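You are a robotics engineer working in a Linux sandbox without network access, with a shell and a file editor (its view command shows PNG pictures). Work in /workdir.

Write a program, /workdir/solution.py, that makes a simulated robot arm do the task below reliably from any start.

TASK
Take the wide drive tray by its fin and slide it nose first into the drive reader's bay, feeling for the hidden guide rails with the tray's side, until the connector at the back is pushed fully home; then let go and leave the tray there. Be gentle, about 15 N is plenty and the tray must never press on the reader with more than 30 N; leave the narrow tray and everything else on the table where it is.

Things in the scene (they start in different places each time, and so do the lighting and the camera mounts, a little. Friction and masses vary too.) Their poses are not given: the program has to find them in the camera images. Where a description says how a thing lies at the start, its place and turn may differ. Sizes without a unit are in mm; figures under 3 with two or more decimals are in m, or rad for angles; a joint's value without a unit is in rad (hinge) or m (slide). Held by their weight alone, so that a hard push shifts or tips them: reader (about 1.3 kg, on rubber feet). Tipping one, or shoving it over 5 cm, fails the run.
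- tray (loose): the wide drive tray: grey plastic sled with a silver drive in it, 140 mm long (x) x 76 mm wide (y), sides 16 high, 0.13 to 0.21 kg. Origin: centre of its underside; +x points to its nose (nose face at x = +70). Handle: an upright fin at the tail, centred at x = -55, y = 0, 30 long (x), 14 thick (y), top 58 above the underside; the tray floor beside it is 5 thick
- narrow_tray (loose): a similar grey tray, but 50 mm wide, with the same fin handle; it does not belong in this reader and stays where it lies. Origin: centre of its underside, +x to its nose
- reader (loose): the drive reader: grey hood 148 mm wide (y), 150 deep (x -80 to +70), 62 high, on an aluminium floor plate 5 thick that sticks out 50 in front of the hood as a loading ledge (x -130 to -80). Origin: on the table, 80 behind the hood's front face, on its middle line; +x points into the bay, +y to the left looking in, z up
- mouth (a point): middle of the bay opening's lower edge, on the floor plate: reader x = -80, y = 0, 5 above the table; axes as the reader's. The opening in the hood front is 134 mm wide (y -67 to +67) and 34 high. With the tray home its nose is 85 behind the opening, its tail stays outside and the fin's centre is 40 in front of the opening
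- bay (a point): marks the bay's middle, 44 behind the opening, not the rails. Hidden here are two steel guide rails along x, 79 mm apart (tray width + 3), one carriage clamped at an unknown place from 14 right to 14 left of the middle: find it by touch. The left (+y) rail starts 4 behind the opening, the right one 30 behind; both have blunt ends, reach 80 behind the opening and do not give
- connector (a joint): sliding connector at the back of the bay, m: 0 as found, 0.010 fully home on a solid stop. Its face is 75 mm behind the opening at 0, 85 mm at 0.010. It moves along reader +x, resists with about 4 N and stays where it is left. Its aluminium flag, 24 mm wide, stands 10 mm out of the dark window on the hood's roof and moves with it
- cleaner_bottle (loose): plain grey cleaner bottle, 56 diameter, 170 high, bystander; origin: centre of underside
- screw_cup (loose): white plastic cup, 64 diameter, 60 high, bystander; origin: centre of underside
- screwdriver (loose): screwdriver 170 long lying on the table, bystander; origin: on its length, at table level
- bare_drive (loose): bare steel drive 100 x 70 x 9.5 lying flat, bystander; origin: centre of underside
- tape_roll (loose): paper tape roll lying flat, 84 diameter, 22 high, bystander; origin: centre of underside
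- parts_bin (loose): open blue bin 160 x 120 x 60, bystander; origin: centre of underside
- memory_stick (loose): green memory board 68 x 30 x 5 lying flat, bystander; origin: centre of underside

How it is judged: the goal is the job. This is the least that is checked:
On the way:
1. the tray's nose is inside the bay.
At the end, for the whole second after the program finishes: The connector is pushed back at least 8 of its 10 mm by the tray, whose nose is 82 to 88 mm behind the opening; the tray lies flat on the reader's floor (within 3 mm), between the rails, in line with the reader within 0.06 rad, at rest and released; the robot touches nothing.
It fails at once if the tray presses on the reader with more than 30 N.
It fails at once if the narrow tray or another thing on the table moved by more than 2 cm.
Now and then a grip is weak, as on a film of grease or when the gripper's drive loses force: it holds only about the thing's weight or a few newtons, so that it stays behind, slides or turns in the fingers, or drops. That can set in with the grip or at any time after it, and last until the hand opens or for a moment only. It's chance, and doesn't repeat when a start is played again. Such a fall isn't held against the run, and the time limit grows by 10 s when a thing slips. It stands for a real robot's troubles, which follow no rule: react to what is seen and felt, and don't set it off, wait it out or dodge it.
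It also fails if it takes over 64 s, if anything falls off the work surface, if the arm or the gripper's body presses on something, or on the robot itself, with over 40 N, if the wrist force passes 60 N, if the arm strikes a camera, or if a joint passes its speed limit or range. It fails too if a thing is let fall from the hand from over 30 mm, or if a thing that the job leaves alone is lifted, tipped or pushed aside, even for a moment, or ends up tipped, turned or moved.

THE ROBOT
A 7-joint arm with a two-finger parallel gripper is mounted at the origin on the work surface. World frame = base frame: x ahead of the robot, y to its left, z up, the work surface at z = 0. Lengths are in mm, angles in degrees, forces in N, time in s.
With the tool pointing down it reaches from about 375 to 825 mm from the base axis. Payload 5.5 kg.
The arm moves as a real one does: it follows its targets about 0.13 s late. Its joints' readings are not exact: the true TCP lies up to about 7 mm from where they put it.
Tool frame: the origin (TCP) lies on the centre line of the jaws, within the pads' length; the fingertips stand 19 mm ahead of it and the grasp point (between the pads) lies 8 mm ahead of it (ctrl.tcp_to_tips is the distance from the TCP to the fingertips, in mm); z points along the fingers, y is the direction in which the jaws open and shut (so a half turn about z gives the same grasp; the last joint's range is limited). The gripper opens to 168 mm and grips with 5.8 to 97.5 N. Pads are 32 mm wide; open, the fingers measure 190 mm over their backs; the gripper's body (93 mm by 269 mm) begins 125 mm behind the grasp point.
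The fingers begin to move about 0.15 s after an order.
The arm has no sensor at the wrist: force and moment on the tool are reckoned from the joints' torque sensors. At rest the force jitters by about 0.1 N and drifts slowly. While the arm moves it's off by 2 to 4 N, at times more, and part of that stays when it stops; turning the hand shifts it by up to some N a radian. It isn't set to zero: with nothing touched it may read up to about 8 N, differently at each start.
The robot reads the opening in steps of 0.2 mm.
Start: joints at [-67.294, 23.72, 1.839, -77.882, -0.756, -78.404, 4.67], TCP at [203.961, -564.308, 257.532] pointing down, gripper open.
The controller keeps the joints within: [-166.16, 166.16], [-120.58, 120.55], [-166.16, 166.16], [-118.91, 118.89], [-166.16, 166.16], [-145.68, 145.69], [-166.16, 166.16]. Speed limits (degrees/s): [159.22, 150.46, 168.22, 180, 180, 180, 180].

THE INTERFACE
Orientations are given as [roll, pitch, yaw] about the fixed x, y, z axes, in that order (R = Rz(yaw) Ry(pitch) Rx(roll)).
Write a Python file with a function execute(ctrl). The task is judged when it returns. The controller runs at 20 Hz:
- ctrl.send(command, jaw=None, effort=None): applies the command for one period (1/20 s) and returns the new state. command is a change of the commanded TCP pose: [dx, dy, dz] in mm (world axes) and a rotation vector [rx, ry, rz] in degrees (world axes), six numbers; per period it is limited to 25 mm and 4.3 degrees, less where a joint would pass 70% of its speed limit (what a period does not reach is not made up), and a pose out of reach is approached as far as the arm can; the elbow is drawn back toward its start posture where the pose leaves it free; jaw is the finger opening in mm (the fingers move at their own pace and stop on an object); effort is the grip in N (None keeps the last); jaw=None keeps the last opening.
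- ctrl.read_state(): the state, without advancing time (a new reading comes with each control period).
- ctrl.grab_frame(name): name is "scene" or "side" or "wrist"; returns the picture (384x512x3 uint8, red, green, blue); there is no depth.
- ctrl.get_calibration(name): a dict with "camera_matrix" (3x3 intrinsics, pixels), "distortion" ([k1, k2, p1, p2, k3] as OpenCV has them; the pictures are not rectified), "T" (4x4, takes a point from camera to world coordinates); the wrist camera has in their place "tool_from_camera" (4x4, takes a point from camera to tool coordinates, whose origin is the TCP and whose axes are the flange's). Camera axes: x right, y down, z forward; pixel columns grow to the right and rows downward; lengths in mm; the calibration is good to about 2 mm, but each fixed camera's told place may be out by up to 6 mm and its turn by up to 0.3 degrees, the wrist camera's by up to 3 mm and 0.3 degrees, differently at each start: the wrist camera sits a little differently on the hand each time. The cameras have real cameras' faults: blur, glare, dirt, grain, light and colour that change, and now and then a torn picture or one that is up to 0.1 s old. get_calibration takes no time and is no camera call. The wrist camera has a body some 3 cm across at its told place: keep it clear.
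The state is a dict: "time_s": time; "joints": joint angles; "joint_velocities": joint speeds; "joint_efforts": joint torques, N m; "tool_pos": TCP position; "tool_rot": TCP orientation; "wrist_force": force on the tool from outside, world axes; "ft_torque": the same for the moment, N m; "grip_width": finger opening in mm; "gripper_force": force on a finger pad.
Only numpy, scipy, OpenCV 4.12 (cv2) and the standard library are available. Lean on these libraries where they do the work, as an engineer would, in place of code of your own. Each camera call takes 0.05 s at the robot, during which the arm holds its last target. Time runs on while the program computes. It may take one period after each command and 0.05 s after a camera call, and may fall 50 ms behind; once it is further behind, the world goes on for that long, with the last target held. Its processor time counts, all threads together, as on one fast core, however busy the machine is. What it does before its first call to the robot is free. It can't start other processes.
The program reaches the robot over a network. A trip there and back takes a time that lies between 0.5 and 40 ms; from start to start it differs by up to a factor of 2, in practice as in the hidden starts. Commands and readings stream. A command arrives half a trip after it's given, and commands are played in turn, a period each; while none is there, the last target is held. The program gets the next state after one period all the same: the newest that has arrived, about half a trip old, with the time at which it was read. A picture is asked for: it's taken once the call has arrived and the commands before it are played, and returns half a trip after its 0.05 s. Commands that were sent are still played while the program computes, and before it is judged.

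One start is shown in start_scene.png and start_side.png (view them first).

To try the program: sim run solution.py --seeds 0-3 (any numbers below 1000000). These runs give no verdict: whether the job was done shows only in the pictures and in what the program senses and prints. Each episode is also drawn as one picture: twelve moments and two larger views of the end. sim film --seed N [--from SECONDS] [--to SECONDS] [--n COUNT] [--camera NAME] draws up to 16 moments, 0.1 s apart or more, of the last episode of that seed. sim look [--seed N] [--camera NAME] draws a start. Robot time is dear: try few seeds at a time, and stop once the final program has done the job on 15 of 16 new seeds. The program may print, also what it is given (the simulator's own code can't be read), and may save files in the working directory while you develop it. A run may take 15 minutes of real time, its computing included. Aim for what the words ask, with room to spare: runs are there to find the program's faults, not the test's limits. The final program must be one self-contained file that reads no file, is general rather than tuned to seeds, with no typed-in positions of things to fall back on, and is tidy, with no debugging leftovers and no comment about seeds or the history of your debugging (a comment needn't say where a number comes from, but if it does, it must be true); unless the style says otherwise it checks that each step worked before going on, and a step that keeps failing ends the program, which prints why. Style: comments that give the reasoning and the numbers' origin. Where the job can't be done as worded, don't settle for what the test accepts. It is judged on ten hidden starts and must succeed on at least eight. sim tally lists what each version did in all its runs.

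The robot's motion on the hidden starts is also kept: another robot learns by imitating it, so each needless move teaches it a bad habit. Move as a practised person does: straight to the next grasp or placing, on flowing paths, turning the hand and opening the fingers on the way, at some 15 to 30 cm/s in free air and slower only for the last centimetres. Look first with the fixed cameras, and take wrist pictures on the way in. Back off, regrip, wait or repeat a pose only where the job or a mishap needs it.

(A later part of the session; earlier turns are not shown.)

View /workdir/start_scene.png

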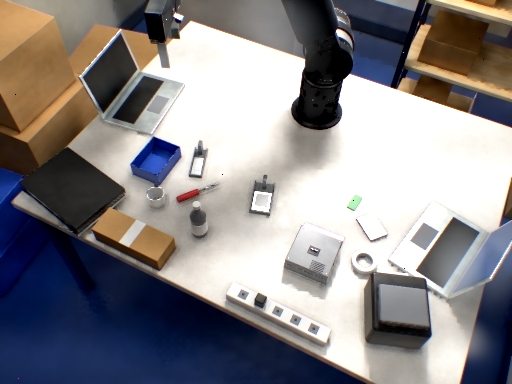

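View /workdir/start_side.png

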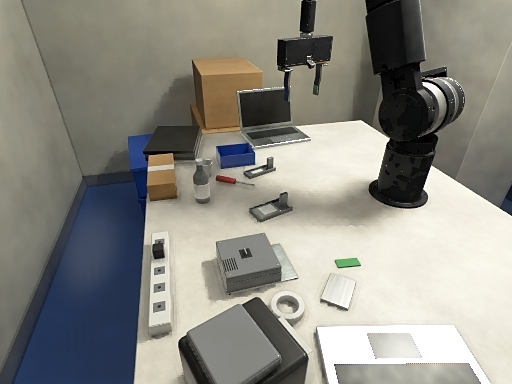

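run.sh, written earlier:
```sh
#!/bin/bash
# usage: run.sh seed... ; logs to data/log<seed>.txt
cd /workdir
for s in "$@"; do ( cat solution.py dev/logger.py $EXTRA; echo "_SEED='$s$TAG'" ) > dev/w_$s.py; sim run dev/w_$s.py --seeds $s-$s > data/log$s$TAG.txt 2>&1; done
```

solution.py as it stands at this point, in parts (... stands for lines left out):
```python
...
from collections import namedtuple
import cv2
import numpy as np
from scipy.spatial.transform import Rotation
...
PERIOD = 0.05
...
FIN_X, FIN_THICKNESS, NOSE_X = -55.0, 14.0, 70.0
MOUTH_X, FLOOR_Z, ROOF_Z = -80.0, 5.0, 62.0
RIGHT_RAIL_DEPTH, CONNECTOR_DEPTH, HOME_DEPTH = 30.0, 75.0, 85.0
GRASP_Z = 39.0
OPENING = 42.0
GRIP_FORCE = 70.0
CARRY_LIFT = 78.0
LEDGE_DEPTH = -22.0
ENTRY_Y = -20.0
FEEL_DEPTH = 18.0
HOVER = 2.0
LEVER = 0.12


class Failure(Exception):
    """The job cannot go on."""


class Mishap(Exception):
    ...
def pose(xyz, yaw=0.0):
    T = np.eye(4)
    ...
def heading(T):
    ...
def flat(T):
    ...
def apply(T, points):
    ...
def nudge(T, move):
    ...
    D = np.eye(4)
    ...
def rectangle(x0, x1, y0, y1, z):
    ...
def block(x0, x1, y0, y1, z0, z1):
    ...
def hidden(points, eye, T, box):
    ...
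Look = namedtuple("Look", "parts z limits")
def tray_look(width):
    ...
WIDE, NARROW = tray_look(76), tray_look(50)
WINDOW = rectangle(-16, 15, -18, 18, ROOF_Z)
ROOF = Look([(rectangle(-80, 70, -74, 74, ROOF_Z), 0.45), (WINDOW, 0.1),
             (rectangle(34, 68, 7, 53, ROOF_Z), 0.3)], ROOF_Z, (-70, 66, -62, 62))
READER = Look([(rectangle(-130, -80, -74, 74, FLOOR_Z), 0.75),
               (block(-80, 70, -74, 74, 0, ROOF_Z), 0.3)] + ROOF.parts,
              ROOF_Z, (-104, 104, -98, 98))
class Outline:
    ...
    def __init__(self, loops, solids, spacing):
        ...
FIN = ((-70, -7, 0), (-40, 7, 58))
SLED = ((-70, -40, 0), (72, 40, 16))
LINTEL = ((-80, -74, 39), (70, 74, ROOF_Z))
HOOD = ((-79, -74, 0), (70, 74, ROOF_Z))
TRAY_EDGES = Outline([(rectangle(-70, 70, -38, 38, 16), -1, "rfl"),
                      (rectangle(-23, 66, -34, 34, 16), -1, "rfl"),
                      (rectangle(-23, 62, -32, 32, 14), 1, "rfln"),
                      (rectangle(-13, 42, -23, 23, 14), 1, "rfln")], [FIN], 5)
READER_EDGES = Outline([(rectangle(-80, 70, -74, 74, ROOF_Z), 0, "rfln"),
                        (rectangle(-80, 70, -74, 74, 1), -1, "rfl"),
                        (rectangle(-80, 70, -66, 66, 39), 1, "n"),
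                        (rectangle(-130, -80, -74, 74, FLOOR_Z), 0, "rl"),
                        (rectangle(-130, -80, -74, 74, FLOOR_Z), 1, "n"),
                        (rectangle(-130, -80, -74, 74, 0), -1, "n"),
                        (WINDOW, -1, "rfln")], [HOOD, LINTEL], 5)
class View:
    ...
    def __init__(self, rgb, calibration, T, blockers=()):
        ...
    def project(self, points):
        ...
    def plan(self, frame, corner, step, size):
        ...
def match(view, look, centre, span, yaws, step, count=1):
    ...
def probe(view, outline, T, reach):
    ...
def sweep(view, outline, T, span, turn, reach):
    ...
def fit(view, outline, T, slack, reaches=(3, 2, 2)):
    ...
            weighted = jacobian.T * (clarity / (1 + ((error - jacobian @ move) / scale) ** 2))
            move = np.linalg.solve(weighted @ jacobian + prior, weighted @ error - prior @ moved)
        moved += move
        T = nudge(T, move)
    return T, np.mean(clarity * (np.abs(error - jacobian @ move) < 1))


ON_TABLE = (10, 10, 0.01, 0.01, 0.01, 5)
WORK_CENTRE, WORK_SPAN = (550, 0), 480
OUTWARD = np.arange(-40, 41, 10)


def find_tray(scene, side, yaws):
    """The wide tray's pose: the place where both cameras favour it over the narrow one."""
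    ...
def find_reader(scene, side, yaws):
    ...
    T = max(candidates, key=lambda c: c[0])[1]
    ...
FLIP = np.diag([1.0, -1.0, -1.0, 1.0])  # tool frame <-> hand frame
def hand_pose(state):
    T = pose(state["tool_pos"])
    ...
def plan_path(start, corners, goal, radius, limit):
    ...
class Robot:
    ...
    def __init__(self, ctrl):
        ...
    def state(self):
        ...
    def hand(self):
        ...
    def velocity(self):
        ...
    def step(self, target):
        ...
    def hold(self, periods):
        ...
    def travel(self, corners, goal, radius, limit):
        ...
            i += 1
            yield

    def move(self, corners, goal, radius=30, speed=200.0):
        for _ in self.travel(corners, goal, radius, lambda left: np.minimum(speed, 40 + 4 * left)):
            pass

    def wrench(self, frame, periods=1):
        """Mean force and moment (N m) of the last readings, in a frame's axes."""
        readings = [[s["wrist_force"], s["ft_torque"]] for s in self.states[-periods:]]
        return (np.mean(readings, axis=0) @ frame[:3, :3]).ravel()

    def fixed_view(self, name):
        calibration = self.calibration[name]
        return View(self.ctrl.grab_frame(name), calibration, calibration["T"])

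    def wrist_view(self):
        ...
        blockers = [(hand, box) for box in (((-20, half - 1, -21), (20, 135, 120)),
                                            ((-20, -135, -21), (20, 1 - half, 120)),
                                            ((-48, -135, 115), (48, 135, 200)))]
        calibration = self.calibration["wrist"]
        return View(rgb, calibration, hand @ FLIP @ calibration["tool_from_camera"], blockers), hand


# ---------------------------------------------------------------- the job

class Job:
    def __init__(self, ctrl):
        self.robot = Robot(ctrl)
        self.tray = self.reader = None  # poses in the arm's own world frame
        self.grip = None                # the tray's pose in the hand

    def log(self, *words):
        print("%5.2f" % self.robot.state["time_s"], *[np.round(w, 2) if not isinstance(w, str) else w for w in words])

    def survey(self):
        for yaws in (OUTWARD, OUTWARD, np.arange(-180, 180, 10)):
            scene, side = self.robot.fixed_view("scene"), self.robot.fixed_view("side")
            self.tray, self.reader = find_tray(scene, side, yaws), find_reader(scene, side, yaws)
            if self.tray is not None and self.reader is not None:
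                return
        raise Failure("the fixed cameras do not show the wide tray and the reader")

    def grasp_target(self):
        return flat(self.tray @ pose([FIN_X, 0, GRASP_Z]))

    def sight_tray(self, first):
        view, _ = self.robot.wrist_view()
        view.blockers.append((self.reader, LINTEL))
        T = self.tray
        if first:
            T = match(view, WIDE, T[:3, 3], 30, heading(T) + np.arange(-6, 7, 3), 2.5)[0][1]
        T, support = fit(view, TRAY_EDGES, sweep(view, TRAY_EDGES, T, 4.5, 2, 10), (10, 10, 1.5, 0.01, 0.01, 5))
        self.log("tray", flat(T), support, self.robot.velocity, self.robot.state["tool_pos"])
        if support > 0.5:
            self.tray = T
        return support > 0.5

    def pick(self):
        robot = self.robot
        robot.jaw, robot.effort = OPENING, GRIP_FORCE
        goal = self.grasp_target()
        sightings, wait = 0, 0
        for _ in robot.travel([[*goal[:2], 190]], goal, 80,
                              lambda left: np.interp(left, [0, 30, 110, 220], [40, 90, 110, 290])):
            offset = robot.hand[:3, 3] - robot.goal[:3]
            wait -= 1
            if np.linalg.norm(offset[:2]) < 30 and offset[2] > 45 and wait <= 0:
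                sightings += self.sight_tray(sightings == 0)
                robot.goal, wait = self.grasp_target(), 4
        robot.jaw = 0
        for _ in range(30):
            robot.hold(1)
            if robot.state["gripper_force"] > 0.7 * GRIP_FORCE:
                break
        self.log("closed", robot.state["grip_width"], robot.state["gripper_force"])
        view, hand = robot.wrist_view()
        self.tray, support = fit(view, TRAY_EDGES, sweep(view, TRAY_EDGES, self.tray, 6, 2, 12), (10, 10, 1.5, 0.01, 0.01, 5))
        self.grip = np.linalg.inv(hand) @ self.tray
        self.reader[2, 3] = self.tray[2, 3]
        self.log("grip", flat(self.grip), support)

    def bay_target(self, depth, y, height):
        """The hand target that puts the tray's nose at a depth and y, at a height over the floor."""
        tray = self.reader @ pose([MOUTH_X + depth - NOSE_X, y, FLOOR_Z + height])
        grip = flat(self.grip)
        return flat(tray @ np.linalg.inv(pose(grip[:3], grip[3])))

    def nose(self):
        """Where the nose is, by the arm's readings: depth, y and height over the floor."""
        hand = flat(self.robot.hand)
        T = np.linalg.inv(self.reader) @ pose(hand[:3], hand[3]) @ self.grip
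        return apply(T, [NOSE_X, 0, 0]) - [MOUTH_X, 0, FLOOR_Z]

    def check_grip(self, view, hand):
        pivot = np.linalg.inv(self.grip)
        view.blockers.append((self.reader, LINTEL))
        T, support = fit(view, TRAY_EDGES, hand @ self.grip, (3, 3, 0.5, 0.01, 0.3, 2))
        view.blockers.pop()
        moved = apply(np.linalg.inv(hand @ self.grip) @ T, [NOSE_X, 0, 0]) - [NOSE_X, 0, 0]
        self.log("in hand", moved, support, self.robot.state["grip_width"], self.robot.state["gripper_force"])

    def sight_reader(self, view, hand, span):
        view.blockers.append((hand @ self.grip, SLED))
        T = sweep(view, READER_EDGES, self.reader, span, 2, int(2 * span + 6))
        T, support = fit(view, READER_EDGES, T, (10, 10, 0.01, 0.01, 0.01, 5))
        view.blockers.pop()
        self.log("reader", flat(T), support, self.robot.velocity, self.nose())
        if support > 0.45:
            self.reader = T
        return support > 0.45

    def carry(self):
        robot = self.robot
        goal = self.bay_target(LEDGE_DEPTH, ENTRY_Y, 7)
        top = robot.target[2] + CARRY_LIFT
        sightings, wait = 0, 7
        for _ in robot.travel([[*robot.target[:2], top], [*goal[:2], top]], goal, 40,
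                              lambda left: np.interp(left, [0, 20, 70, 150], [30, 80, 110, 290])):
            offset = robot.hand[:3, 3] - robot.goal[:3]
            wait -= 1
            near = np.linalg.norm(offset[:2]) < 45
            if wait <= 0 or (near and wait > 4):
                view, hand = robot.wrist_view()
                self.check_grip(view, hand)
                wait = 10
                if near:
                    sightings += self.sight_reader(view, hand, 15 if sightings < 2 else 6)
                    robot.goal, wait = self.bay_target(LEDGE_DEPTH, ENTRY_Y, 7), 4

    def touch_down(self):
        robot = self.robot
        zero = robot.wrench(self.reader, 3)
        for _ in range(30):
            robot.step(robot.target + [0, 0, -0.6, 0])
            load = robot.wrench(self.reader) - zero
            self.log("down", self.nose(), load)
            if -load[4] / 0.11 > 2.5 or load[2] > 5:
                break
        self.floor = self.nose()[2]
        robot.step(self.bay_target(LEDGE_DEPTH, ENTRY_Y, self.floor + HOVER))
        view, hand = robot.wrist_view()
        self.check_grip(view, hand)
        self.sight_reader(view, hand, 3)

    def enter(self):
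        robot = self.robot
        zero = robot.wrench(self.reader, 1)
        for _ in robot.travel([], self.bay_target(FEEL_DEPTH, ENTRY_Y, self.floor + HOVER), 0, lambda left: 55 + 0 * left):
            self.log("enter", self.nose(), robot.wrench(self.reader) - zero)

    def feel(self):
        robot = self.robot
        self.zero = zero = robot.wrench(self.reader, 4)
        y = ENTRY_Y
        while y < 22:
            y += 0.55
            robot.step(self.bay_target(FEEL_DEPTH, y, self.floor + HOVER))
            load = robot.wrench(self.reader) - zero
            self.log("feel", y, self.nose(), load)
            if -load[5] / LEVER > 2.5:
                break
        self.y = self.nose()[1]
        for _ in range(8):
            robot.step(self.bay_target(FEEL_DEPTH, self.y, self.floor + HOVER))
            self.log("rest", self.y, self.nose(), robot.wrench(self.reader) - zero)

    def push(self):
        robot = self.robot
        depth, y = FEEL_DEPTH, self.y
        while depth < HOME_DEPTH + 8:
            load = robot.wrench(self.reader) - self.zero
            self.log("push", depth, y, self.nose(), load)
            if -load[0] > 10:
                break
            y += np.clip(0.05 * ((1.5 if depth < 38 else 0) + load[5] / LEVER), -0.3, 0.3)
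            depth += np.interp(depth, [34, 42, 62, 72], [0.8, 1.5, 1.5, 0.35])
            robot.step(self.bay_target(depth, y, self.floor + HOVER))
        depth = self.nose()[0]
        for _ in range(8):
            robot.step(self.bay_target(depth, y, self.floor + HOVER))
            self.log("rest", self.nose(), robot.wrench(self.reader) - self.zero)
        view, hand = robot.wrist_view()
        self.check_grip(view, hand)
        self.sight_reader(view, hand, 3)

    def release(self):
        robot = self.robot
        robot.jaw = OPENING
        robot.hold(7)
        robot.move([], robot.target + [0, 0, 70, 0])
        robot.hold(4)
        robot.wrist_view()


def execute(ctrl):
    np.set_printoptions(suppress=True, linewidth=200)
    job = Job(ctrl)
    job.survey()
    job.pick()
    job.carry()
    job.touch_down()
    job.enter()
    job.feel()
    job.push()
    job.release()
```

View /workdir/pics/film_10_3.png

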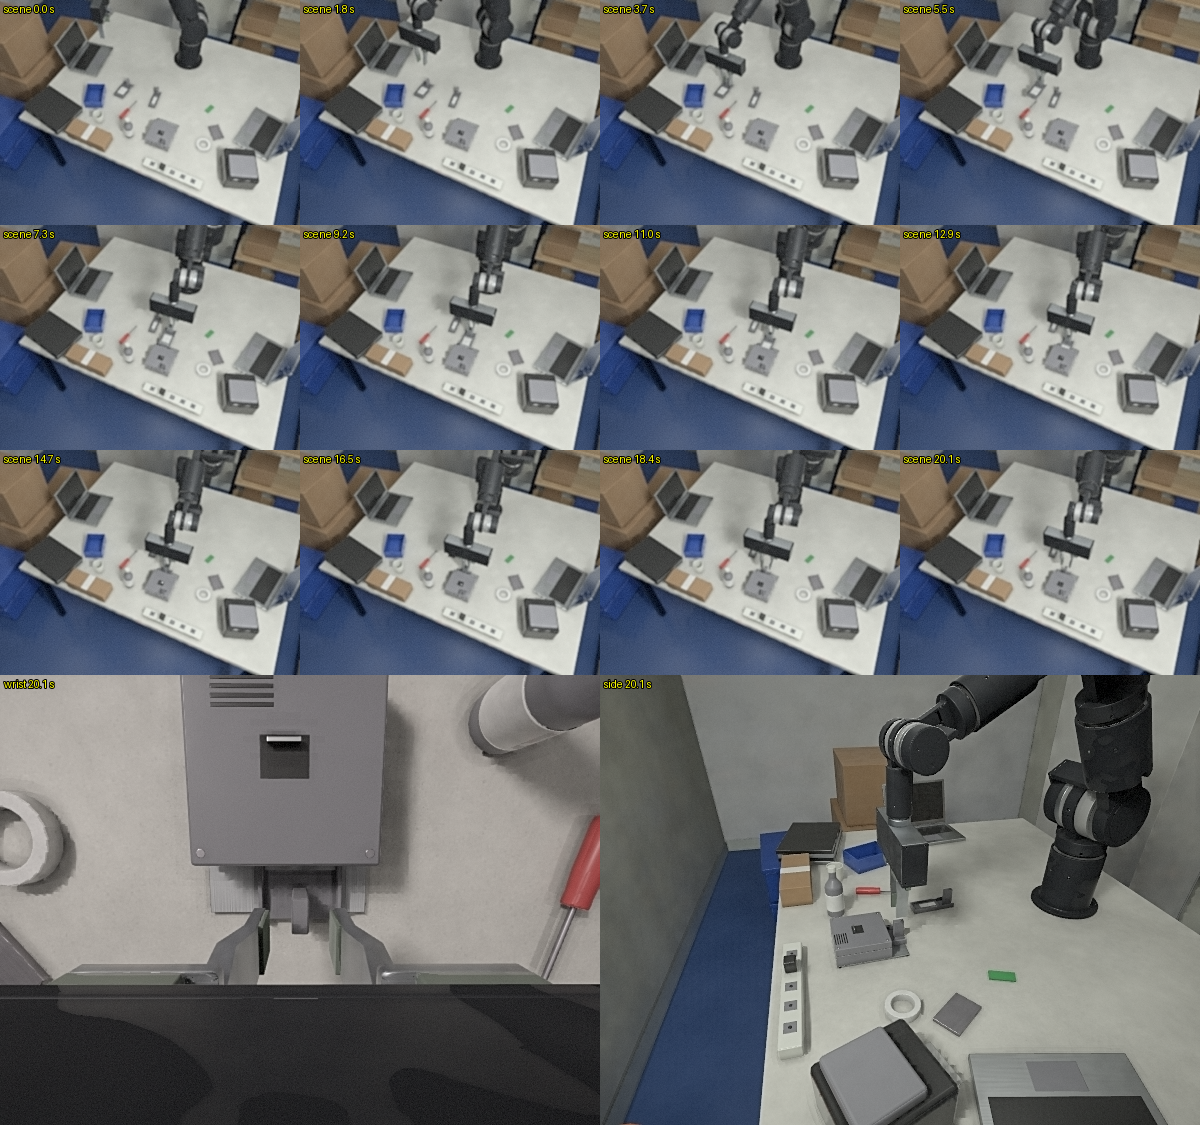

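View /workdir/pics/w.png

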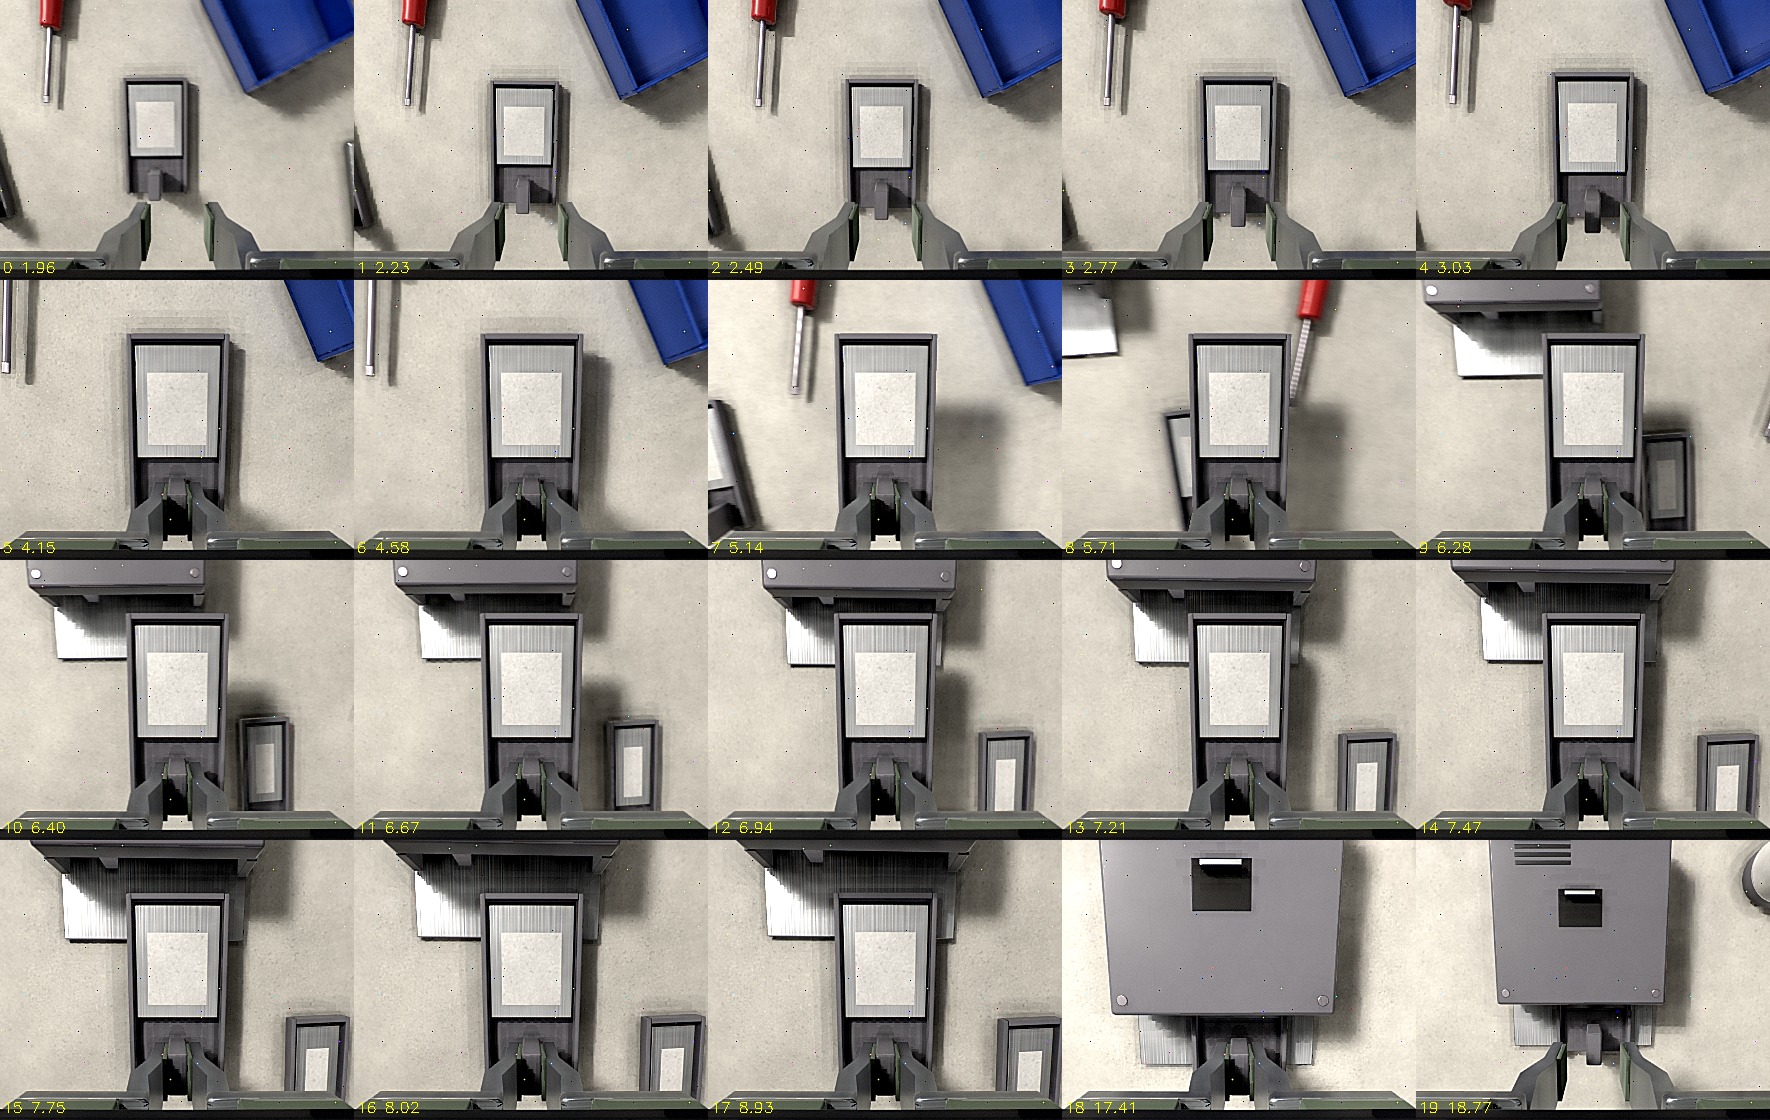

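```bash
cd /workdir; python - <<'E'
s=open('solution.py').read()
head=s[:s.index('# ---------------------------------------------------------------- the job')]
head=head.replace('''    def wrench(self, frame, periods=1):
        """Mean force and moment (N m) of the last readings, in a frame's axes."""
        readings = [[s["wrist_force"], s["ft_torque"]] for s in self.states[-periods:]]
        return (np.mean(readings, axis=0) @ frame[:3, :3]).ravel()
''','''    def stop(self):
        """Drop the lead that the target has over the arm, which ends a push at once."""
        self.step(flat(self.hand))

    def load(self, periods=1):
        """Force on the tray in the hand's axes (not zeroed), the mean of the last readings.

        The force reading's wander acts as if 0.085 m below the point the moments refer to,
        a touch on the tray 0.29 m below it (both measured). Combining force and moment
        cancels the wander in x and y.
        """
        readings = [[s["wrist_force"], s["ft_torque"]] for s in self.states[-periods:]]
        force, moment = np.mean(readings, axis=0) @ self.hand[:3, :3]
        sideways = (np.array([-moment[1], moment[0]]) - 0.085 * force[:2]) / (0.29 - 0.085)
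        return np.append(sideways, force[2])
''')
head=head.replace('''ON_TABLE = (10''','''def read_flag(view, reader):
    """How far the connector is pushed in, from the flag's far edge; None if it is not seen."""
    step, x0, top = 0.5, -8.0, ROOF_Z + 10
    plan = view.plan(reader @ pose([0, 0, top]), (x0, -30), step, (50, 121))
    y = np.abs(np.arange(121) * step - 30)
    window = np.percentile(plan[y < 15], 20)
    contrast = np.median(plan[y > 22]) - window
    # The flag is what makes the window's middle brighter than the strips beside it.
    sides = np.minimum(plan[88:92].mean(0), plan[29:33].mean(0))
    excess = plan[y < 9].mean(0) - sides
    if excess.max() < 0.2 * contrast:
        return None
    lit = np.flatnonzero(excess > min(0.5 * excess.max(), 0.6 * contrast))
    return x0 + step * (lit[-1] + 0.5) - 1.5  # the flag is 3 thick and at x = 0 as found


ON_TABLE = (10''')
head=head.replace("LEVER = 0.12\n","")
job='''# ---------------------------------------------------------------- the job

class Job:
    def __init__(self, ctrl):
        self.robot = Robot(ctrl)
        self.tray = self.reader = None  # poses in the world as the arm's readings have it
        self.grip = None                # the tray's pose in the hand
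        self.floor = 0.0                # the floor's felt height over its expected one
        self.zero = None                # the load with the tray touching nothing

    def log(self, *words):
        print("%5.2f" % self.robot.state["time_s"], *[np.round(w, 2) if not isinstance(w, (str, type(None))) else w for w in words])

    def survey(self):
        for yaws in (OUTWARD, OUTWARD, np.arange(-180, 180, 10)):
            scene, side = self.robot.fixed_view("scene"), self.robot.fixed_view("side")
            self.tray, self.reader = find_tray(scene, side, yaws), find_reader(scene, side, yaws)
            if self.tray is not None and self.reader is not None:
                return
        raise Failure("the fixed cameras do not show the wide tray and the reader")

    def grasp_target(self):
        return flat(self.tray @ pose([FIN_X, 0, GRASP_Z]))

    def sight_tray(self, span):
        view, hand = self.robot.wrist_view()
        view.blockers.append((self.reader, LINTEL))
        T = self.tray
        if span:
            T = match(view, WIDE, T[:3, 3], span, heading(T) + np.arange(-6, 7, 3), 2.5)[0][1]
            T[2, 3] = self.tray[2, 3]
        T, support = fit(view, TRAY_EDGES, sweep(view, TRAY_EDGES, T, 6, 2, 12), (10, 10, 1.5, 0.01, 0.01, 5))
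        self.log("tray", flat(T), support, self.robot.velocity, self.robot.state["tool_pos"])
        if support > 0.5:
            self.tray = T
        return support > 0.5

    def pick(self):
        robot = self.robot
        robot.jaw, robot.effort = OPENING, GRIP_FORCE
        goal = self.grasp_target()
        heights, sightings = [125, 70], 0
        for _ in robot.travel([[*goal[:2], 190]], goal, 80,
                              lambda left: np.interp(left, [0, 30, 110, 220], [40, 100, 130, 290])):
            if heights and robot.hand[2, 3] - GRASP_Z < heights[0]:
                heights.pop(0)
                sightings += self.sight_tray(0 if sightings else 30)
                robot.goal = self.grasp_target()
        robot.jaw = 0
        for _ in range(30):
            robot.hold(1)
            if robot.state["gripper_force"] > 0.7 * GRIP_FORCE:
                break
        self.log("closed", robot.state["grip_width"], robot.state["gripper_force"])
        self.sight_tray(0)
        self.grip = np.linalg.inv(robot.hand) @ self.tray
        self.reader[2, 3] = self.tray[2, 3]
        self.log("grip", flat(self.grip))

    def bay_target(self, depth, y, height):
        """The hand target that puts the tray's nose at a depth and y, at a height over the floor."""
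        tray = self.reader @ pose([MOUTH_X + depth - NOSE_X, y, FLOOR_Z + self.floor + height])
        grip = flat(self.grip)
        return flat(tray @ np.linalg.inv(pose(grip[:3], grip[3])))

    def nose(self):
        """Where the nose is, by the arm's readings: depth, y and height over the floor."""
        hand = flat(self.robot.hand)
        T = np.linalg.inv(self.reader) @ pose(hand[:3], hand[3]) @ self.grip
        return apply(T, [NOSE_X, 0, 0]) - [MOUTH_X, 0, FLOOR_Z + self.floor]

    def check_grip(self, view, hand):
        view.blockers.append((self.reader, LINTEL))
        T, support = fit(view, TRAY_EDGES, hand @ self.grip, (3, 3, 0.5, 0.01, 0.3, 2))
        view.blockers.pop()
        moved = apply(np.linalg.inv(hand @ self.grip) @ T, [NOSE_X, 0, 0]) - [NOSE_X, 0, 0]
        self.log("in hand", moved, support, self.robot.state["grip_width"], self.robot.state["gripper_force"])
        if support < 0.3:
            raise Failure("slipped")

    def sight_reader(self, view, hand, span):
        view.blockers.append((hand @ self.grip, SLED))
        T = sweep(view, READER_EDGES, self.reader, span, 2, int(2 * span + 6))
        T, support = fit(view, READER_EDGES, T, ON_TABLE)
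        view.blockers.pop()
        self.log("reader", flat(T), support, self.robot.velocity, self.nose())
        if support > 0.35:
            self.reader = T
        return support > 0.35

    def carry(self):
        robot = self.robot
        goal = self.bay_target(LEDGE_DEPTH, ENTRY_Y, -7)
        top = robot.target[2] + CARRY_LIFT
        sightings, wait = 0, 8
        heights = [66, 38]
        zero = None
        for _ in robot.travel([[*robot.target[:2], top], [*goal[:2], top]], goal, 40,
                              lambda left: np.interp(left, [11, 14, 35, 80, 150], [10, 25, 90, 120, 290])):
            depth, y, height = self.nose()
            near = np.hypot(depth - LEDGE_DEPTH, y - ENTRY_Y) < 40
            wait -= 1
            if near and heights and height < heights[0]:
                heights.pop(0)
                view, hand = robot.wrist_view()
                self.check_grip(view, hand)
                sightings += self.sight_reader(view, hand, 6 if sightings else 15)
                robot.goal = self.bay_target(LEDGE_DEPTH, ENTRY_Y, -7)
            elif not near and wait <= 0:
                self.check_grip(*robot.wrist_view())
                wait = 10
            elif near and height < 8:
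                if zero is None:
                    zero = robot.load(2)
                self.log("down", self.nose(), robot.load() - zero)
                if robot.load()[2] - robot.load(6)[2] > 1.5:
                    self.floor += height
                    robot.step(self.bay_target(LEDGE_DEPTH, ENTRY_Y, HOVER))
                    self.log("floor", self.floor)
                    self.zero = zero
                    return
        raise Failure("no ledge")

    def feel(self):
        robot = self.robot
        corner, goal = self.bay_target(FEEL_DEPTH, ENTRY_Y, HOVER), self.bay_target(FEEL_DEPTH, 22, HOVER)
        span = 22 - ENTRY_Y
        looked = False
        for _ in robot.travel([corner[:3]], goal, 6, lambda left: np.interp(left, [span - 4, span + 10], [10, 60])):
            depth, y, _ = self.nose()
            load = robot.load() - self.zero
            self.log("feel", self.nose(), load)
            if depth > 3 and not looked:
                looked = True
                view, hand = robot.wrist_view()
                self.check_grip(view, hand)
                keep = self.reader
                self.sight_reader(view, hand, 3)
                self.reader = keep
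                self.zero = robot.load(3)
            elif looked and load[1] < -1.0:
                robot.step(self.bay_target(FEEL_DEPTH, y - 0.8, HOVER))
                self.log("rail", y)
                return y
        raise Failure("no rail")

    def push(self, rail):
        robot = self.robot
        depth, y, end, met = FEEL_DEPTH, rail - 0.7, HOME_DEPTH + 4, None
        speed = 0
        for _ in range(200):
            load, at = robot.load() - self.zero, self.nose()[0]
            self.log("push", depth, y, self.nose(), load)
            if met is None and at > CONNECTOR_DEPTH - 6 and load[0] < -2:
                met, end = at, at + 10.8
                self.log("met", met)
            if load[0] < -10 or at > end - 0.5:
                break
            y += 0.04 * (load[1] - np.clip(load[1], -1, 1))
            speed = min(speed + 5, np.interp(depth, [32, 42, 60, 71], [22, 45, 45, 13]))
            depth = min(depth + speed * PERIOD, end)
            robot.step(self.bay_target(depth, y - np.interp(depth, [34, 50], [0, 0.8]), np.interp(depth, [40, 70], [HOVER, 1])))
        robot.stop()
        view, hand = robot.wrist_view()
        self.sight_reader(view, hand, 6)
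        self.log("flag", read_flag(view, self.reader), robot.load() - self.zero)

    def release(self):
        robot = self.robot
        robot.jaw = OPENING
        robot.hold(6)
        robot.move([], robot.target + [0, 0, 70, 0])
        robot.hold(3)
        view, hand = robot.wrist_view()
        self.sight_reader(view, hand, 3)
        self.log("flag", read_flag(view, self.reader))


def execute(ctrl):
    np.set_printoptions(suppress=True, linewidth=200)
    job = Job(ctrl)
    try:
        job.survey()
        job.pick()
        job.carry()
        job.push(job.feel())
        job.release()
    except Failure as why:
        print("stopped:", why)
        job.robot.hold(10)
        job.robot.wrist_view()
'''
open('solution.py','w').write(head+job)
E
for s in 0 2 4; do dev/run.sh $s & done; wait; for s in 0 2 4; do grep -vE ' (feel|push|down) ' data/log$s.txt; done; grep -E ' (feel|push|down) ' data/log0.txt
```

```text
seed 0: ran (17.03 s, 0.05 s of it while the program computed)
  peaks (forces smoothed over 0.04 s; joint_speed as a share of its limit): {'wrist_N': 9.49, 'joint_speed': 0.21}
  printed:
      tray cand [ 480. -260.    0.  -13.] 0.89 0.61
      tray cand [ 781. -159.    0.  -49.] 0.42 0.38
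      tray cand [503. -70.   0.  17.] 0.58 0.7
      reader [1.75, 1.19, 1.05, 1.03] [674.7  52.9  -0.  -10.4] 0.58 [687.1  58.1  -0.  -12. ] 0.76
     2.13 tray [ 489.27 -261.44    2.65  -12.93] 0.47 [  42.87   74.29 -147.1 ] [ 423.41 -251.78  154.07]
     2.65 tray [ 490.21 -260.87    3.62  -13.52] 0.53 [  -1.71    2.96 -117.48] [ 425.94 -247.62   98.41]
     3.70 closed 13.77 69.98
     3.77 tray [ 490.12 -261.3     4.34  -13.51] 0.63 [-3.57  1.89 -0.51] [ 435.69 -247.95   43.03]
     3.77 grip [ 56.07  -0.24 -38.66   0.01]
     4.23 in hand [-0.09  0.15  0.08] 0.63 13.77 70.0
     4.80 in hand [-0.29  0.16 -0.2 ] 0.66 13.77 70.0
     5.36 in hand [-0.25  0.25 -0.32] 0.7 13.77 70.0
     6.03 in hand [-0.25  0.19 -0.29] 0.68 13.77 69.99
     6.03 reader [665.5   54.89   4.34 -11.81] 0.06 [ 32.03  98.76 -79.94] [-19.82 -23.44  60.1 ]
     6.39 in hand [-1.04  1.87 -0.15] 0.41 13.77 70.0
     6.39 reader [691.24  64.07   4.34 -10.55] 0.26 [ -4.    -6.49 -94.03] [-21.26 -21.65  29.18]
     6.94 floor 7.65
     7.61 in hand [-0.35 -0.35 -0.75] 0.35 13.77 69.99
     7.61 reader [682.06  53.77   4.34 -10.67] 0.37 [ 57.56 -18.54   0.8 ] [  7.   -19.81   2.07]
    10.61 rail 7.86
    13.56 met 83.34
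    14.47 reader [685.27  52.2    4.34 -11.27] 0.32 [ 3.04 -1.02 -0.24] [94.21  5.77  1.45]
    14.47 flag 15.25 [-4.66  0.1   0.19]
    15.73 reader [684.17  52.69   4.34 -11.05] 0.41 [-4.17 -0.9   3.31] [93.73  5.47 71.39]
    15.73 flag 14.75
seed 0 drawn, picture: /workdir/pics/film_12_0.png
1 run
seed 2: stopped at 14.22 s: the force at the wrist passed 60 N (14.22 s, 0.07 s of it while the program computed)
  peaks (forces smoothed over 0.04 s; joint_speed as a share of its limit): {'wrist_N': 60.37, 'joint_speed': 0.34}
  printed:
      tray cand [560. -98.   0.   6.] 0.78 0.63
      tray cand [ 540. -332.    0.   -6.] 0.62 0.86
      tray cand [485. 469.   0.  49.] 0.42 0.35
      reader [1.65, 1.08, 0.91, 1.07] [601.2  71.8   0.   -9.9] 0.64 [609.9  74.8   0.   -9.1] 0.69
     2.71 tray [ 556.68 -109.81    1.39    4.92] 0.79 [  26.43   56.97 -147.27] [ 502.03 -109.33  154.1 ]
     3.23 tray [ 556.92 -108.96    2.24    4.8 ] 0.79 [  -4.69   -3.89 -116.72] [ 501.63 -114.78   99.34]
     4.28 closed 13.77 70.0
     4.33 tray [ 557.14 -109.14    2.29    4.82] 0.78 [ 3.76 -0.27  2.61] [ 500.19 -113.61   41.24]
     4.33 grip [ 57.2   -0.33 -38.83   0.01]
     4.80 in hand [ 0.51 -0.08  0.16] 0.81 13.77 69.99
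     5.37 in hand [ 0.52 -0.09  0.15] 0.83 13.77 69.99
     5.93 in hand [ 0.53 -0.1   0.05] 0.82 13.77 69.99
     6.35 in hand [ 0.56 -0.13 -0.09] 0.81 13.77 69.99
     6.35 reader [594.95  64.12   2.29  -9.44] 0.59 [-37.47  50.7  -92.12] [-20.08 -20.18  56.52]
     6.72 in hand [ 0.57 -0.13 -0.13] 0.79 13.77 69.99
     6.72 reader [600.25  61.07   2.29  -9.01] 0.44 [-35.15 -45.94 -86.4 ] [-20.98 -16.36  27.94]
     8.07 floor -2.23
     8.73 in hand [ 0.5  -0.04 -0.19] 0.66 13.77 69.99
     8.73 reader [599.45  64.9    2.29  -9.15] 0.49 [ 56.56 -11.63  -1.14] [  7.47 -21.22   2.54]
    11.83 rail 8.5
    13.88 met 71.65
seed 2 drawn, picture: /workdir/pics/film_11_2.png
1 run
seed 4: ran (15.79 s, 0.06 s of it while the program computed)
  peaks (forces smoothed over 0.04 s; joint_speed as a share of its limit): {'wrist_N': 5.57, 'joint_speed': 0.31}
  printed:
      tray cand [ 462. -222.    0.    3.] 0.84 0.61
      tray cand [ 673. -288.    0.  -30.] 0.53 0.52
      tray cand [522. -68.   0.  17.] 0.55 0.73
      reader [1.41, 0.95, 0.99, 1.09] [645.8 125.6  -0.   -9.5] 0.61 [656.3 128.6  -0.   -9.9] 0.58
     2.35 tray [ 467.32 -221.86    2.19    3.54] 0.81 [  33.38   64.42 -136.37] [ 405.89 -228.55  151.29]
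     2.87 tray [ 468.18 -220.75    2.2     3.64] 0.85 [   0.25    2.52 -116.4 ] [ 411.86 -225.39   97.57]
     3.92 closed 13.77 69.87
     3.98 tray [ 468.65 -219.86    0.54    3.75] 0.9 [ 4.03 -1.76  2.16] [ 411.67 -223.87   41.33]
     3.98 grip [ 57.18   0.36 -40.71   0.11]
     4.45 in hand [ 0.57 -0.22 -0.04] 0.88 13.77 69.97
     5.02 in hand [ 0.58 -0.31 -0.19] 0.92 13.77 69.97
     5.58 in hand [ 0.61 -0.39 -0.17] 0.84 13.77 69.97
     6.15 in hand [ 0.62 -0.36 -0.38] 0.82 13.77 69.97
     6.47 in hand [ 0.62 -0.34 -0.3 ] 0.82 13.77 69.97
     6.47 reader [655.84 127.23   0.54  -9.32] 0.59 [ 19.09  89.14 -79.84] [-20.41 -25.01  58.92]
     6.83 in hand [ 0.62 -0.47 -0.26] 0.8 13.77 69.97
     6.83 reader [657.67 130.99   0.54  -8.29] 0.57 [  9.49 -15.49 -95.48] [-21.84 -21.24  29.11]
     7.98 floor -0.36
     8.70 in hand [ 0.48 -0.67 -0.49] 0.75 13.77 69.97
     8.70 reader [655.24 128.83   0.54  -9.38] 0.54 [ 54.95 -11.3    0.86] [  9.47 -20.19   2.37]
    10.45 rail -4.2
    12.35 met 69.38
    13.22 reader [650.93 128.74   0.54  -8.41] 0.19 [ 4.82 -1.38 -0.4 ] [80.27 -6.    1.6 ]
    13.22 flag 14.75 [-4.53  0.1   1.58]
    14.48 reader [658.34 128.46   0.54  -2.47] 0.24 [-4.35 -2.98  4.7 ] [79.66 -6.42 71.51]
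    14.48 flag 15.25
seed 4 drawn, picture: /workdir/pics/film_13_4.png
1 run
     6.89 down [-21.23 -20.39   7.65] [-0.06  0.14  0.27]
     6.99 feel [-21.66 -20.52  -1.5 ] [ 3.52  1.07 -2.25]
     7.04 feel [-21.8  -20.62  -1.34] [ 1.54  0.85 -3.11]
     7.09 feel [-21.61 -20.62  -0.8 ] [-2.39  0.57 -6.74]
     7.14 feel [-20.65 -20.67   0.23] [ -4.99  -0.53 -12.13]
     7.19 feel [-18.45 -20.29   1.32] [ -4.87  -0.71 -12.19]
     7.24 feel [-15.3  -19.25   2.13] [ -4.65  -0.76 -12.65]
     7.29 feel [-11.97 -18.14   2.51] [ -4.57  -0.99 -12.52]
     7.34 feel [ -8.82 -17.59   2.51] [ -4.67  -1.11 -12.59]
     7.39 feel [ -5.86 -17.67   2.31] [ -4.6   -0.94 -12.46]
     7.44 feel [ -2.97 -18.16   2.1 ] [ -4.49  -1.22 -12.97]
     7.49 feel [ -0.   -18.77   1.98] [ -4.41  -1.01 -12.65]
     7.54 feel [  3.04 -19.31   1.97] [ -4.36  -0.88 -12.67]
     7.66 feel [  9.35 -20.11   2.08] [0.33 0.15 0.  ]
     7.71 feel [ 10.6  -20.34   2.04] [ 0.18  0.27 -0.23]
     7.76 feel [ 11.46 -20.41   2.11] [ 0.13  0.29 -0.32]
     7.81 feel [ 12.71 -20.24   2.33] [ 0.04  0.19 -0.37]
     7.86 feel [ 14.3  -20.     2.58] [0.31 0.28 0.15]
     7.91 feel [ 15.86 -19.93   2.73] [0.34 0.25 0.17]
     7.96 feel [ 17.09 -20.08   2.74] [0.17 0.06 0.13]
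     8.01 feel [ 17.88 -20.19   2.65] [0.15 0.12 0.29]
     8.06 feel [ 18.23 -19.88   2.55] [0.35 0.1  0.22]
     8.11 feel [ 18.31 -19.15   2.48] [0.29 0.1  0.22]
     8.16 feel [ 18.28 -18.15   2.47] [ 0.5  -0.01  0.24]
     8.21 feel [ 18.24 -17.06   2.5 ] [ 0.41 -0.1   0.63]
     8.26 feel [ 18.2  -16.02   2.56] [ 0.39 -0.22  0.62]
     8.31 feel [ 18.17 -15.09   2.61] [ 0.41 -0.2   0.91]
     8.36 feel [ 18.15 -14.29   2.64] [ 0.46 -0.31  0.93]
     8.41 feel [ 18.12 -13.59   2.65] [ 0.43 -0.28  0.9 ]
     8.46 feel [ 18.1  -13.01   2.64] [ 0.44 -0.34  1.02]
     8.51 feel [ 18.09 -12.51   2.62] [ 0.5  -0.32  0.89]
     8.56 feel [ 18.08 -12.01   2.6 ] [ 0.43 -0.26  1.08]
     8.61 feel [ 18.08 -11.53   2.59] [ 0.5  -0.35  0.92]
     8.66 feel [ 18.08 -11.04   2.58] [ 0.43 -0.41  0.88]
     8.71 feel [ 18.08 -10.56   2.57] [ 0.43 -0.36  0.93]
     8.76 feel [ 18.09 -10.07   2.56] [ 0.47 -0.43  0.79]
     8.81 feel [18.09 -9.58  2.56] [ 0.49 -0.38  0.83]
     8.86 feel [18.09 -9.09  2.56] [ 0.42 -0.32  0.95]
     8.91 feel [18.1  -8.59  2.56] [ 0.44 -0.32  0.92]
     8.96 feel [18.1  -8.1   2.56] [ 0.36 -0.51  0.91]
     9.01 feel [18.1  -7.6   2.56] [ 0.32 -0.54  1.  ]
     9.06 feel [18.1  -7.11  2.56] [ 0.27 -0.61  0.83]
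     9.11 feel [18.1  -6.61  2.56] [ 0.24 -0.64  0.76]
     9.16 feel [18.1  -6.11  2.56] [ 0.27 -0.56  0.87]
     9.21 feel [18.1  -5.61  2.56] [ 0.38 -0.57  1.08]
     9.26 feel [18.1  -5.11  2.56] [ 0.27 -0.54  1.23]
     9.31 feel [18.1  -4.61  2.56] [ 0.34 -0.51  1.24]
     9.36 feel [18.1  -4.11  2.56] [ 0.45 -0.49  1.13]
     9.41 feel [18.1  -3.61  2.56] [ 0.34 -0.56  1.  ]
     9.46 feel [18.1  -3.11  2.56] [ 0.31 -0.63  1.03]
     9.51 feel [18.1  -2.61  2.56] [ 0.38 -0.6   0.67]
     9.56 feel [18.1  -2.11  2.56] [ 0.37 -0.7   0.87]
     9.61 feel [18.1  -1.61  2.56] [ 0.28 -0.7   0.87]
     9.66 feel [18.1  -1.11  2.56] [ 0.29 -0.8   0.93]
     9.71 feel [18.1  -0.61  2.56] [ 0.36 -0.89  0.79]
     9.76 feel [18.1  -0.11  2.56] [ 0.41 -0.84  0.93]
     9.81 feel [18.1   0.38  2.56] [ 0.4  -0.8   1.09]
     9.86 feel [18.1   0.88  2.56] [ 0.45 -0.81  1.1 ]
     9.91 feel [18.1   1.38  2.56] [ 0.44 -0.77  1.4 ]
     9.96 feel [18.1   1.88  2.56] [ 0.34 -0.9   1.5 ]
    10.01 feel [18.1   2.38  2.56] [ 0.29 -0.97  1.35]
    10.06 feel [18.1   2.88  2.56] [ 0.29 -0.88  1.39]
    10.11 feel [18.1   3.38  2.56] [ 0.38 -0.76  1.62]
    10.16 feel [18.1   3.88  2.56] [ 0.44 -0.72  1.56]
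    10.21 feel [18.1   4.39  2.56] [ 0.43 -0.86  1.35]
    10.26 feel [18.1   4.88  2.56] [ 0.47 -0.87  1.4 ]
    10.31 feel [18.1   5.39  2.56] [ 0.47 -0.85  1.34]
    10.36 feel [18.1   5.88  2.56] [ 0.48 -0.82  1.66]
    10.41 feel [18.1   6.38  2.56] [ 0.48 -0.74  1.42]
    10.46 feel [18.1   6.88  2.56] [ 0.43 -0.69  1.39]
    10.51 feel [18.1   7.39  2.56] [ 0.35 -0.67  1.34]
    10.56 feel [18.09  7.86  2.56] [ 0.29 -1.57  1.56]
    10.61 push 18.0 7.16 [18.01  8.07  2.56] [ 0.66 -3.03  1.78]
    10.66 push 18.25 7.08 [17.98  8.08  2.52] [ 0.94 -2.95  1.81]
    10.71 push 18.75 7.0 [17.97  7.75  2.53] [ 0.47 -0.62  1.57]
    10.76 push 19.5 7.0 [17.97  7.64  2.55] [ 0.41 -0.33  1.55]
    10.81 push 20.5 7.0 [18.2   7.56  2.6 ] [ 0.26 -0.36  1.62]
    10.86 push 21.6 7.0 [18.87  7.8   2.67] [ 0.11 -0.59  1.66]
    10.91 push 22.7 7.0 [19.51  7.99  2.74] [-0.34 -2.18  1.66]
    10.96 push 23.8 6.95 [20.21  8.17  2.71] [-0.68 -3.57  1.39]
    11.01 push 24.9 6.85 [21.14  8.2   2.61] [-0.76 -3.82  1.13]
    11.06 push 26.0 6.74 [22.3   8.11  2.49] [-0.74 -3.04  1.27]
    11.11 push 27.1 6.65 [23.63  7.97  2.42] [-0.68 -2.25  0.65]
    11.16 push 28.2 6.61 [25.03  7.8   2.42] [-0.55 -0.91  0.47]
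    11.21 push 29.3 6.61 [26.43  7.62  2.47] [-0.42 -0.28  0.41]
    11.26 push 30.4 6.61 [27.69  7.33  2.54] [-0.6  -0.36  0.37]
    11.31 push 31.5 6.61 [28.83  7.05  2.59] [-0.65 -0.34  0.16]
    11.36 push 32.6 6.61 [29.92  6.82  2.61] [-0.73 -0.38  0.  ]
    11.41 push 33.77 6.61 [31.    6.63  2.61] [-0.74 -0.23  0.17]
    11.46 push 35.07 6.61 [32.09  6.49  2.61] [-0.67 -0.34  0.08]
    11.51 push 36.53 6.61 [33.22  6.36  2.61] [-0.7  -0.32 -0.13]
    11.56 push 38.15 6.61 [34.45  6.21  2.63] [-0.66 -0.16  0.17]
    11.61 push 39.95 6.61 [35.81  6.02  2.66] [-0.71 -0.05  0.29]
    11.66 push 41.97 6.61 [37.36  5.77  2.7 ] [-0.65 -0.04  0.51]
    11.71 push 44.21 6.61 [39.09  5.45  2.73] [-0.38 -0.09  0.36]
    11.76 push 46.46 6.61 [41.04  5.05  2.75] [-0.47 -0.16  0.54]
    11.81 push 48.71 6.61 [43.2   4.62  2.73] [-0.59  1.43  0.16]
    11.86 push 50.96 6.62 [45.58  4.31  2.7 ] [-1.11  3.87  0.12]
    11.91 push 53.21 6.74 [47.91  4.26  2.61] [-0.92  4.4   0.34]
    11.96 push 55.46 6.87 [49.99  4.45  2.45] [-0.48  2.62  0.09]
    12.01 push 57.71 6.94 [51.94  4.68  2.24] [-0.18  0.41 -0.19]
    12.06 push 59.96 6.94 [53.89  4.89  2.03] [-0.17 -0.42 -0.24]
    12.11 push 62.21 6.94 [56.02  5.08  1.88] [-0.04 -0.1   0.36]
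    12.16 push 64.14 6.94 [58.32  5.18  1.8 ] [-0.03 -0.26  0.06]
    12.21 push 65.79 6.94 [60.62  5.31  1.74] [-0.1  -0.23 -0.06]
    12.26 push 67.2 6.94 [62.77  5.44  1.68] [-0.39 -0.07  0.16]
    12.31 push 68.4 6.94 [64.65  5.52  1.59] [-0.33  0.08  0.19]
    12.36 push 69.43 6.94 [66.23  5.57  1.51] [-0.51  0.25  0.5 ]
    12.41 push 70.31 6.94 [67.55  5.59  1.46] [-0.52  0.02  0.31]
    12.46 push 71.06 6.94 [68.66  5.62  1.44] [-0.45  0.03  0.24]
    12.51 push 71.71 6.94 [69.62  5.68  1.45] [-0.25  0.16  0.44]
    12.56 push 72.36 6.94 [70.46  5.74  1.49] [-0.28  0.13  0.37]
    12.61 push 73.01 6.94 [71.2   5.8   1.55] [-0.18  0.22  0.4 ]
    12.66 push 73.66 6.94 [71.89  5.86  1.6 ] [-0.21  0.12  0.43]
    12.71 push 74.31 6.94 [72.56  5.91  1.64] [-0.25  0.15  0.43]
    12.76 push 74.96 6.94 [73.22  5.94  1.67] [-0.24  0.28  0.52]
    12.81 push 75.61 6.94 [73.9   5.96  1.68] [-0.18  0.28  0.39]
    12.86 push 76.26 6.94 [74.56  5.97  1.67] [-0.07  0.28  0.48]
    12.91 push 76.91 6.94 [75.23  5.95  1.64] [-0.14  0.28  0.56]
    12.96 push 77.56 6.94 [75.88  5.94  1.62] [-0.12  0.17  0.71]
    13.01 push 78.21 6.94 [76.54  5.92  1.59] [0.02 0.17 0.77]
    13.06 push 78.86 6.94 [77.19  5.9   1.58] [0.06 0.17 0.68]
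    13.11 push 79.51 6.94 [77.85  5.89  1.57] [-0.01  0.26  0.69]
    13.16 push 80.16 6.94 [78.5   5.88  1.56] [-0.05  0.29  0.8 ]
    13.21 push 80.81 6.94 [79.16  5.88  1.56] [-0.01  0.15  0.81]
    13.26 push 81.46 6.94 [79.81  5.88  1.56] [-0.16  0.02  0.59]
    13.31 push 82.11 6.94 [80.47  5.88  1.56] [-0.19 -0.11  0.6 ]
    13.36 push 82.76 6.94 [81.12  5.88  1.56] [-0.21 -0.06  0.85]
    13.41 push 83.41 6.94 [81.77  5.88  1.56] [-0.44  0.07  0.8 ]
    13.46 push 84.06 6.94 [82.42  5.88  1.56] [-0.45  0.02  0.78]
    13.51 push 84.71 6.94 [83.07  5.88  1.56] [-0.53  0.08  0.95]
    13.56 push 85.36 6.94 [83.34  5.81  1.51] [-3.35  0.39  1.7 ]
    13.61 push 86.01 6.94 [83.51  5.76  1.39] [-4.06  0.37  1.89]
    13.66 push 86.66 6.94 [83.98  5.8   1.3 ] [-4.24 -0.12  1.67]
    13.71 push 87.31 6.94 [84.72  5.79  1.28] [-4.29 -0.1   1.54]
    13.76 push 87.96 6.94 [85.55  5.8   1.32] [-4.42 -0.11  0.84]
    13.81 push 88.61 6.94 [86.34  5.8   1.36] [-4.59 -0.1   0.69]
    13.86 push 89.26 6.94 [87.1   5.79  1.38] [-4.76 -0.    0.62]
    13.91 push 89.91 6.94 [87.83  5.79  1.4 ] [-5.02 -0.01  0.63]
    13.96 push 90.56 6.94 [88.54  5.79  1.41] [-5.31 -0.05  0.49]
    14.01 push 91.21 6.94 [89.24  5.8   1.42] [-5.26 -0.02  0.16]
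    14.06 push 91.86 6.94 [89.94  5.8   1.44] [-5.44  0.1   0.  ]
    14.11 push 92.51 6.94 [90.63  5.8   1.45] [-5.52 -0.1   0.  ]
    14.16 push 93.16 6.94 [91.31  5.8   1.47] [-5.63 -0.11 -0.18]
    14.21 push 93.81 6.94 [92.    5.81  1.48] [-5.52 -0.09 -0.02]
    14.26 push 94.14 6.94 [92.69  5.81  1.5 ] [-5.59 -0.11 -0.03]
    14.31 push 94.14 6.94 [93.35  5.82  1.51] [-5.54 -0.2   0.  ]
    14.36 push 94.14 6.94 [93.84  5.82  1.48] [-5.41 -0.13  0.09]
```

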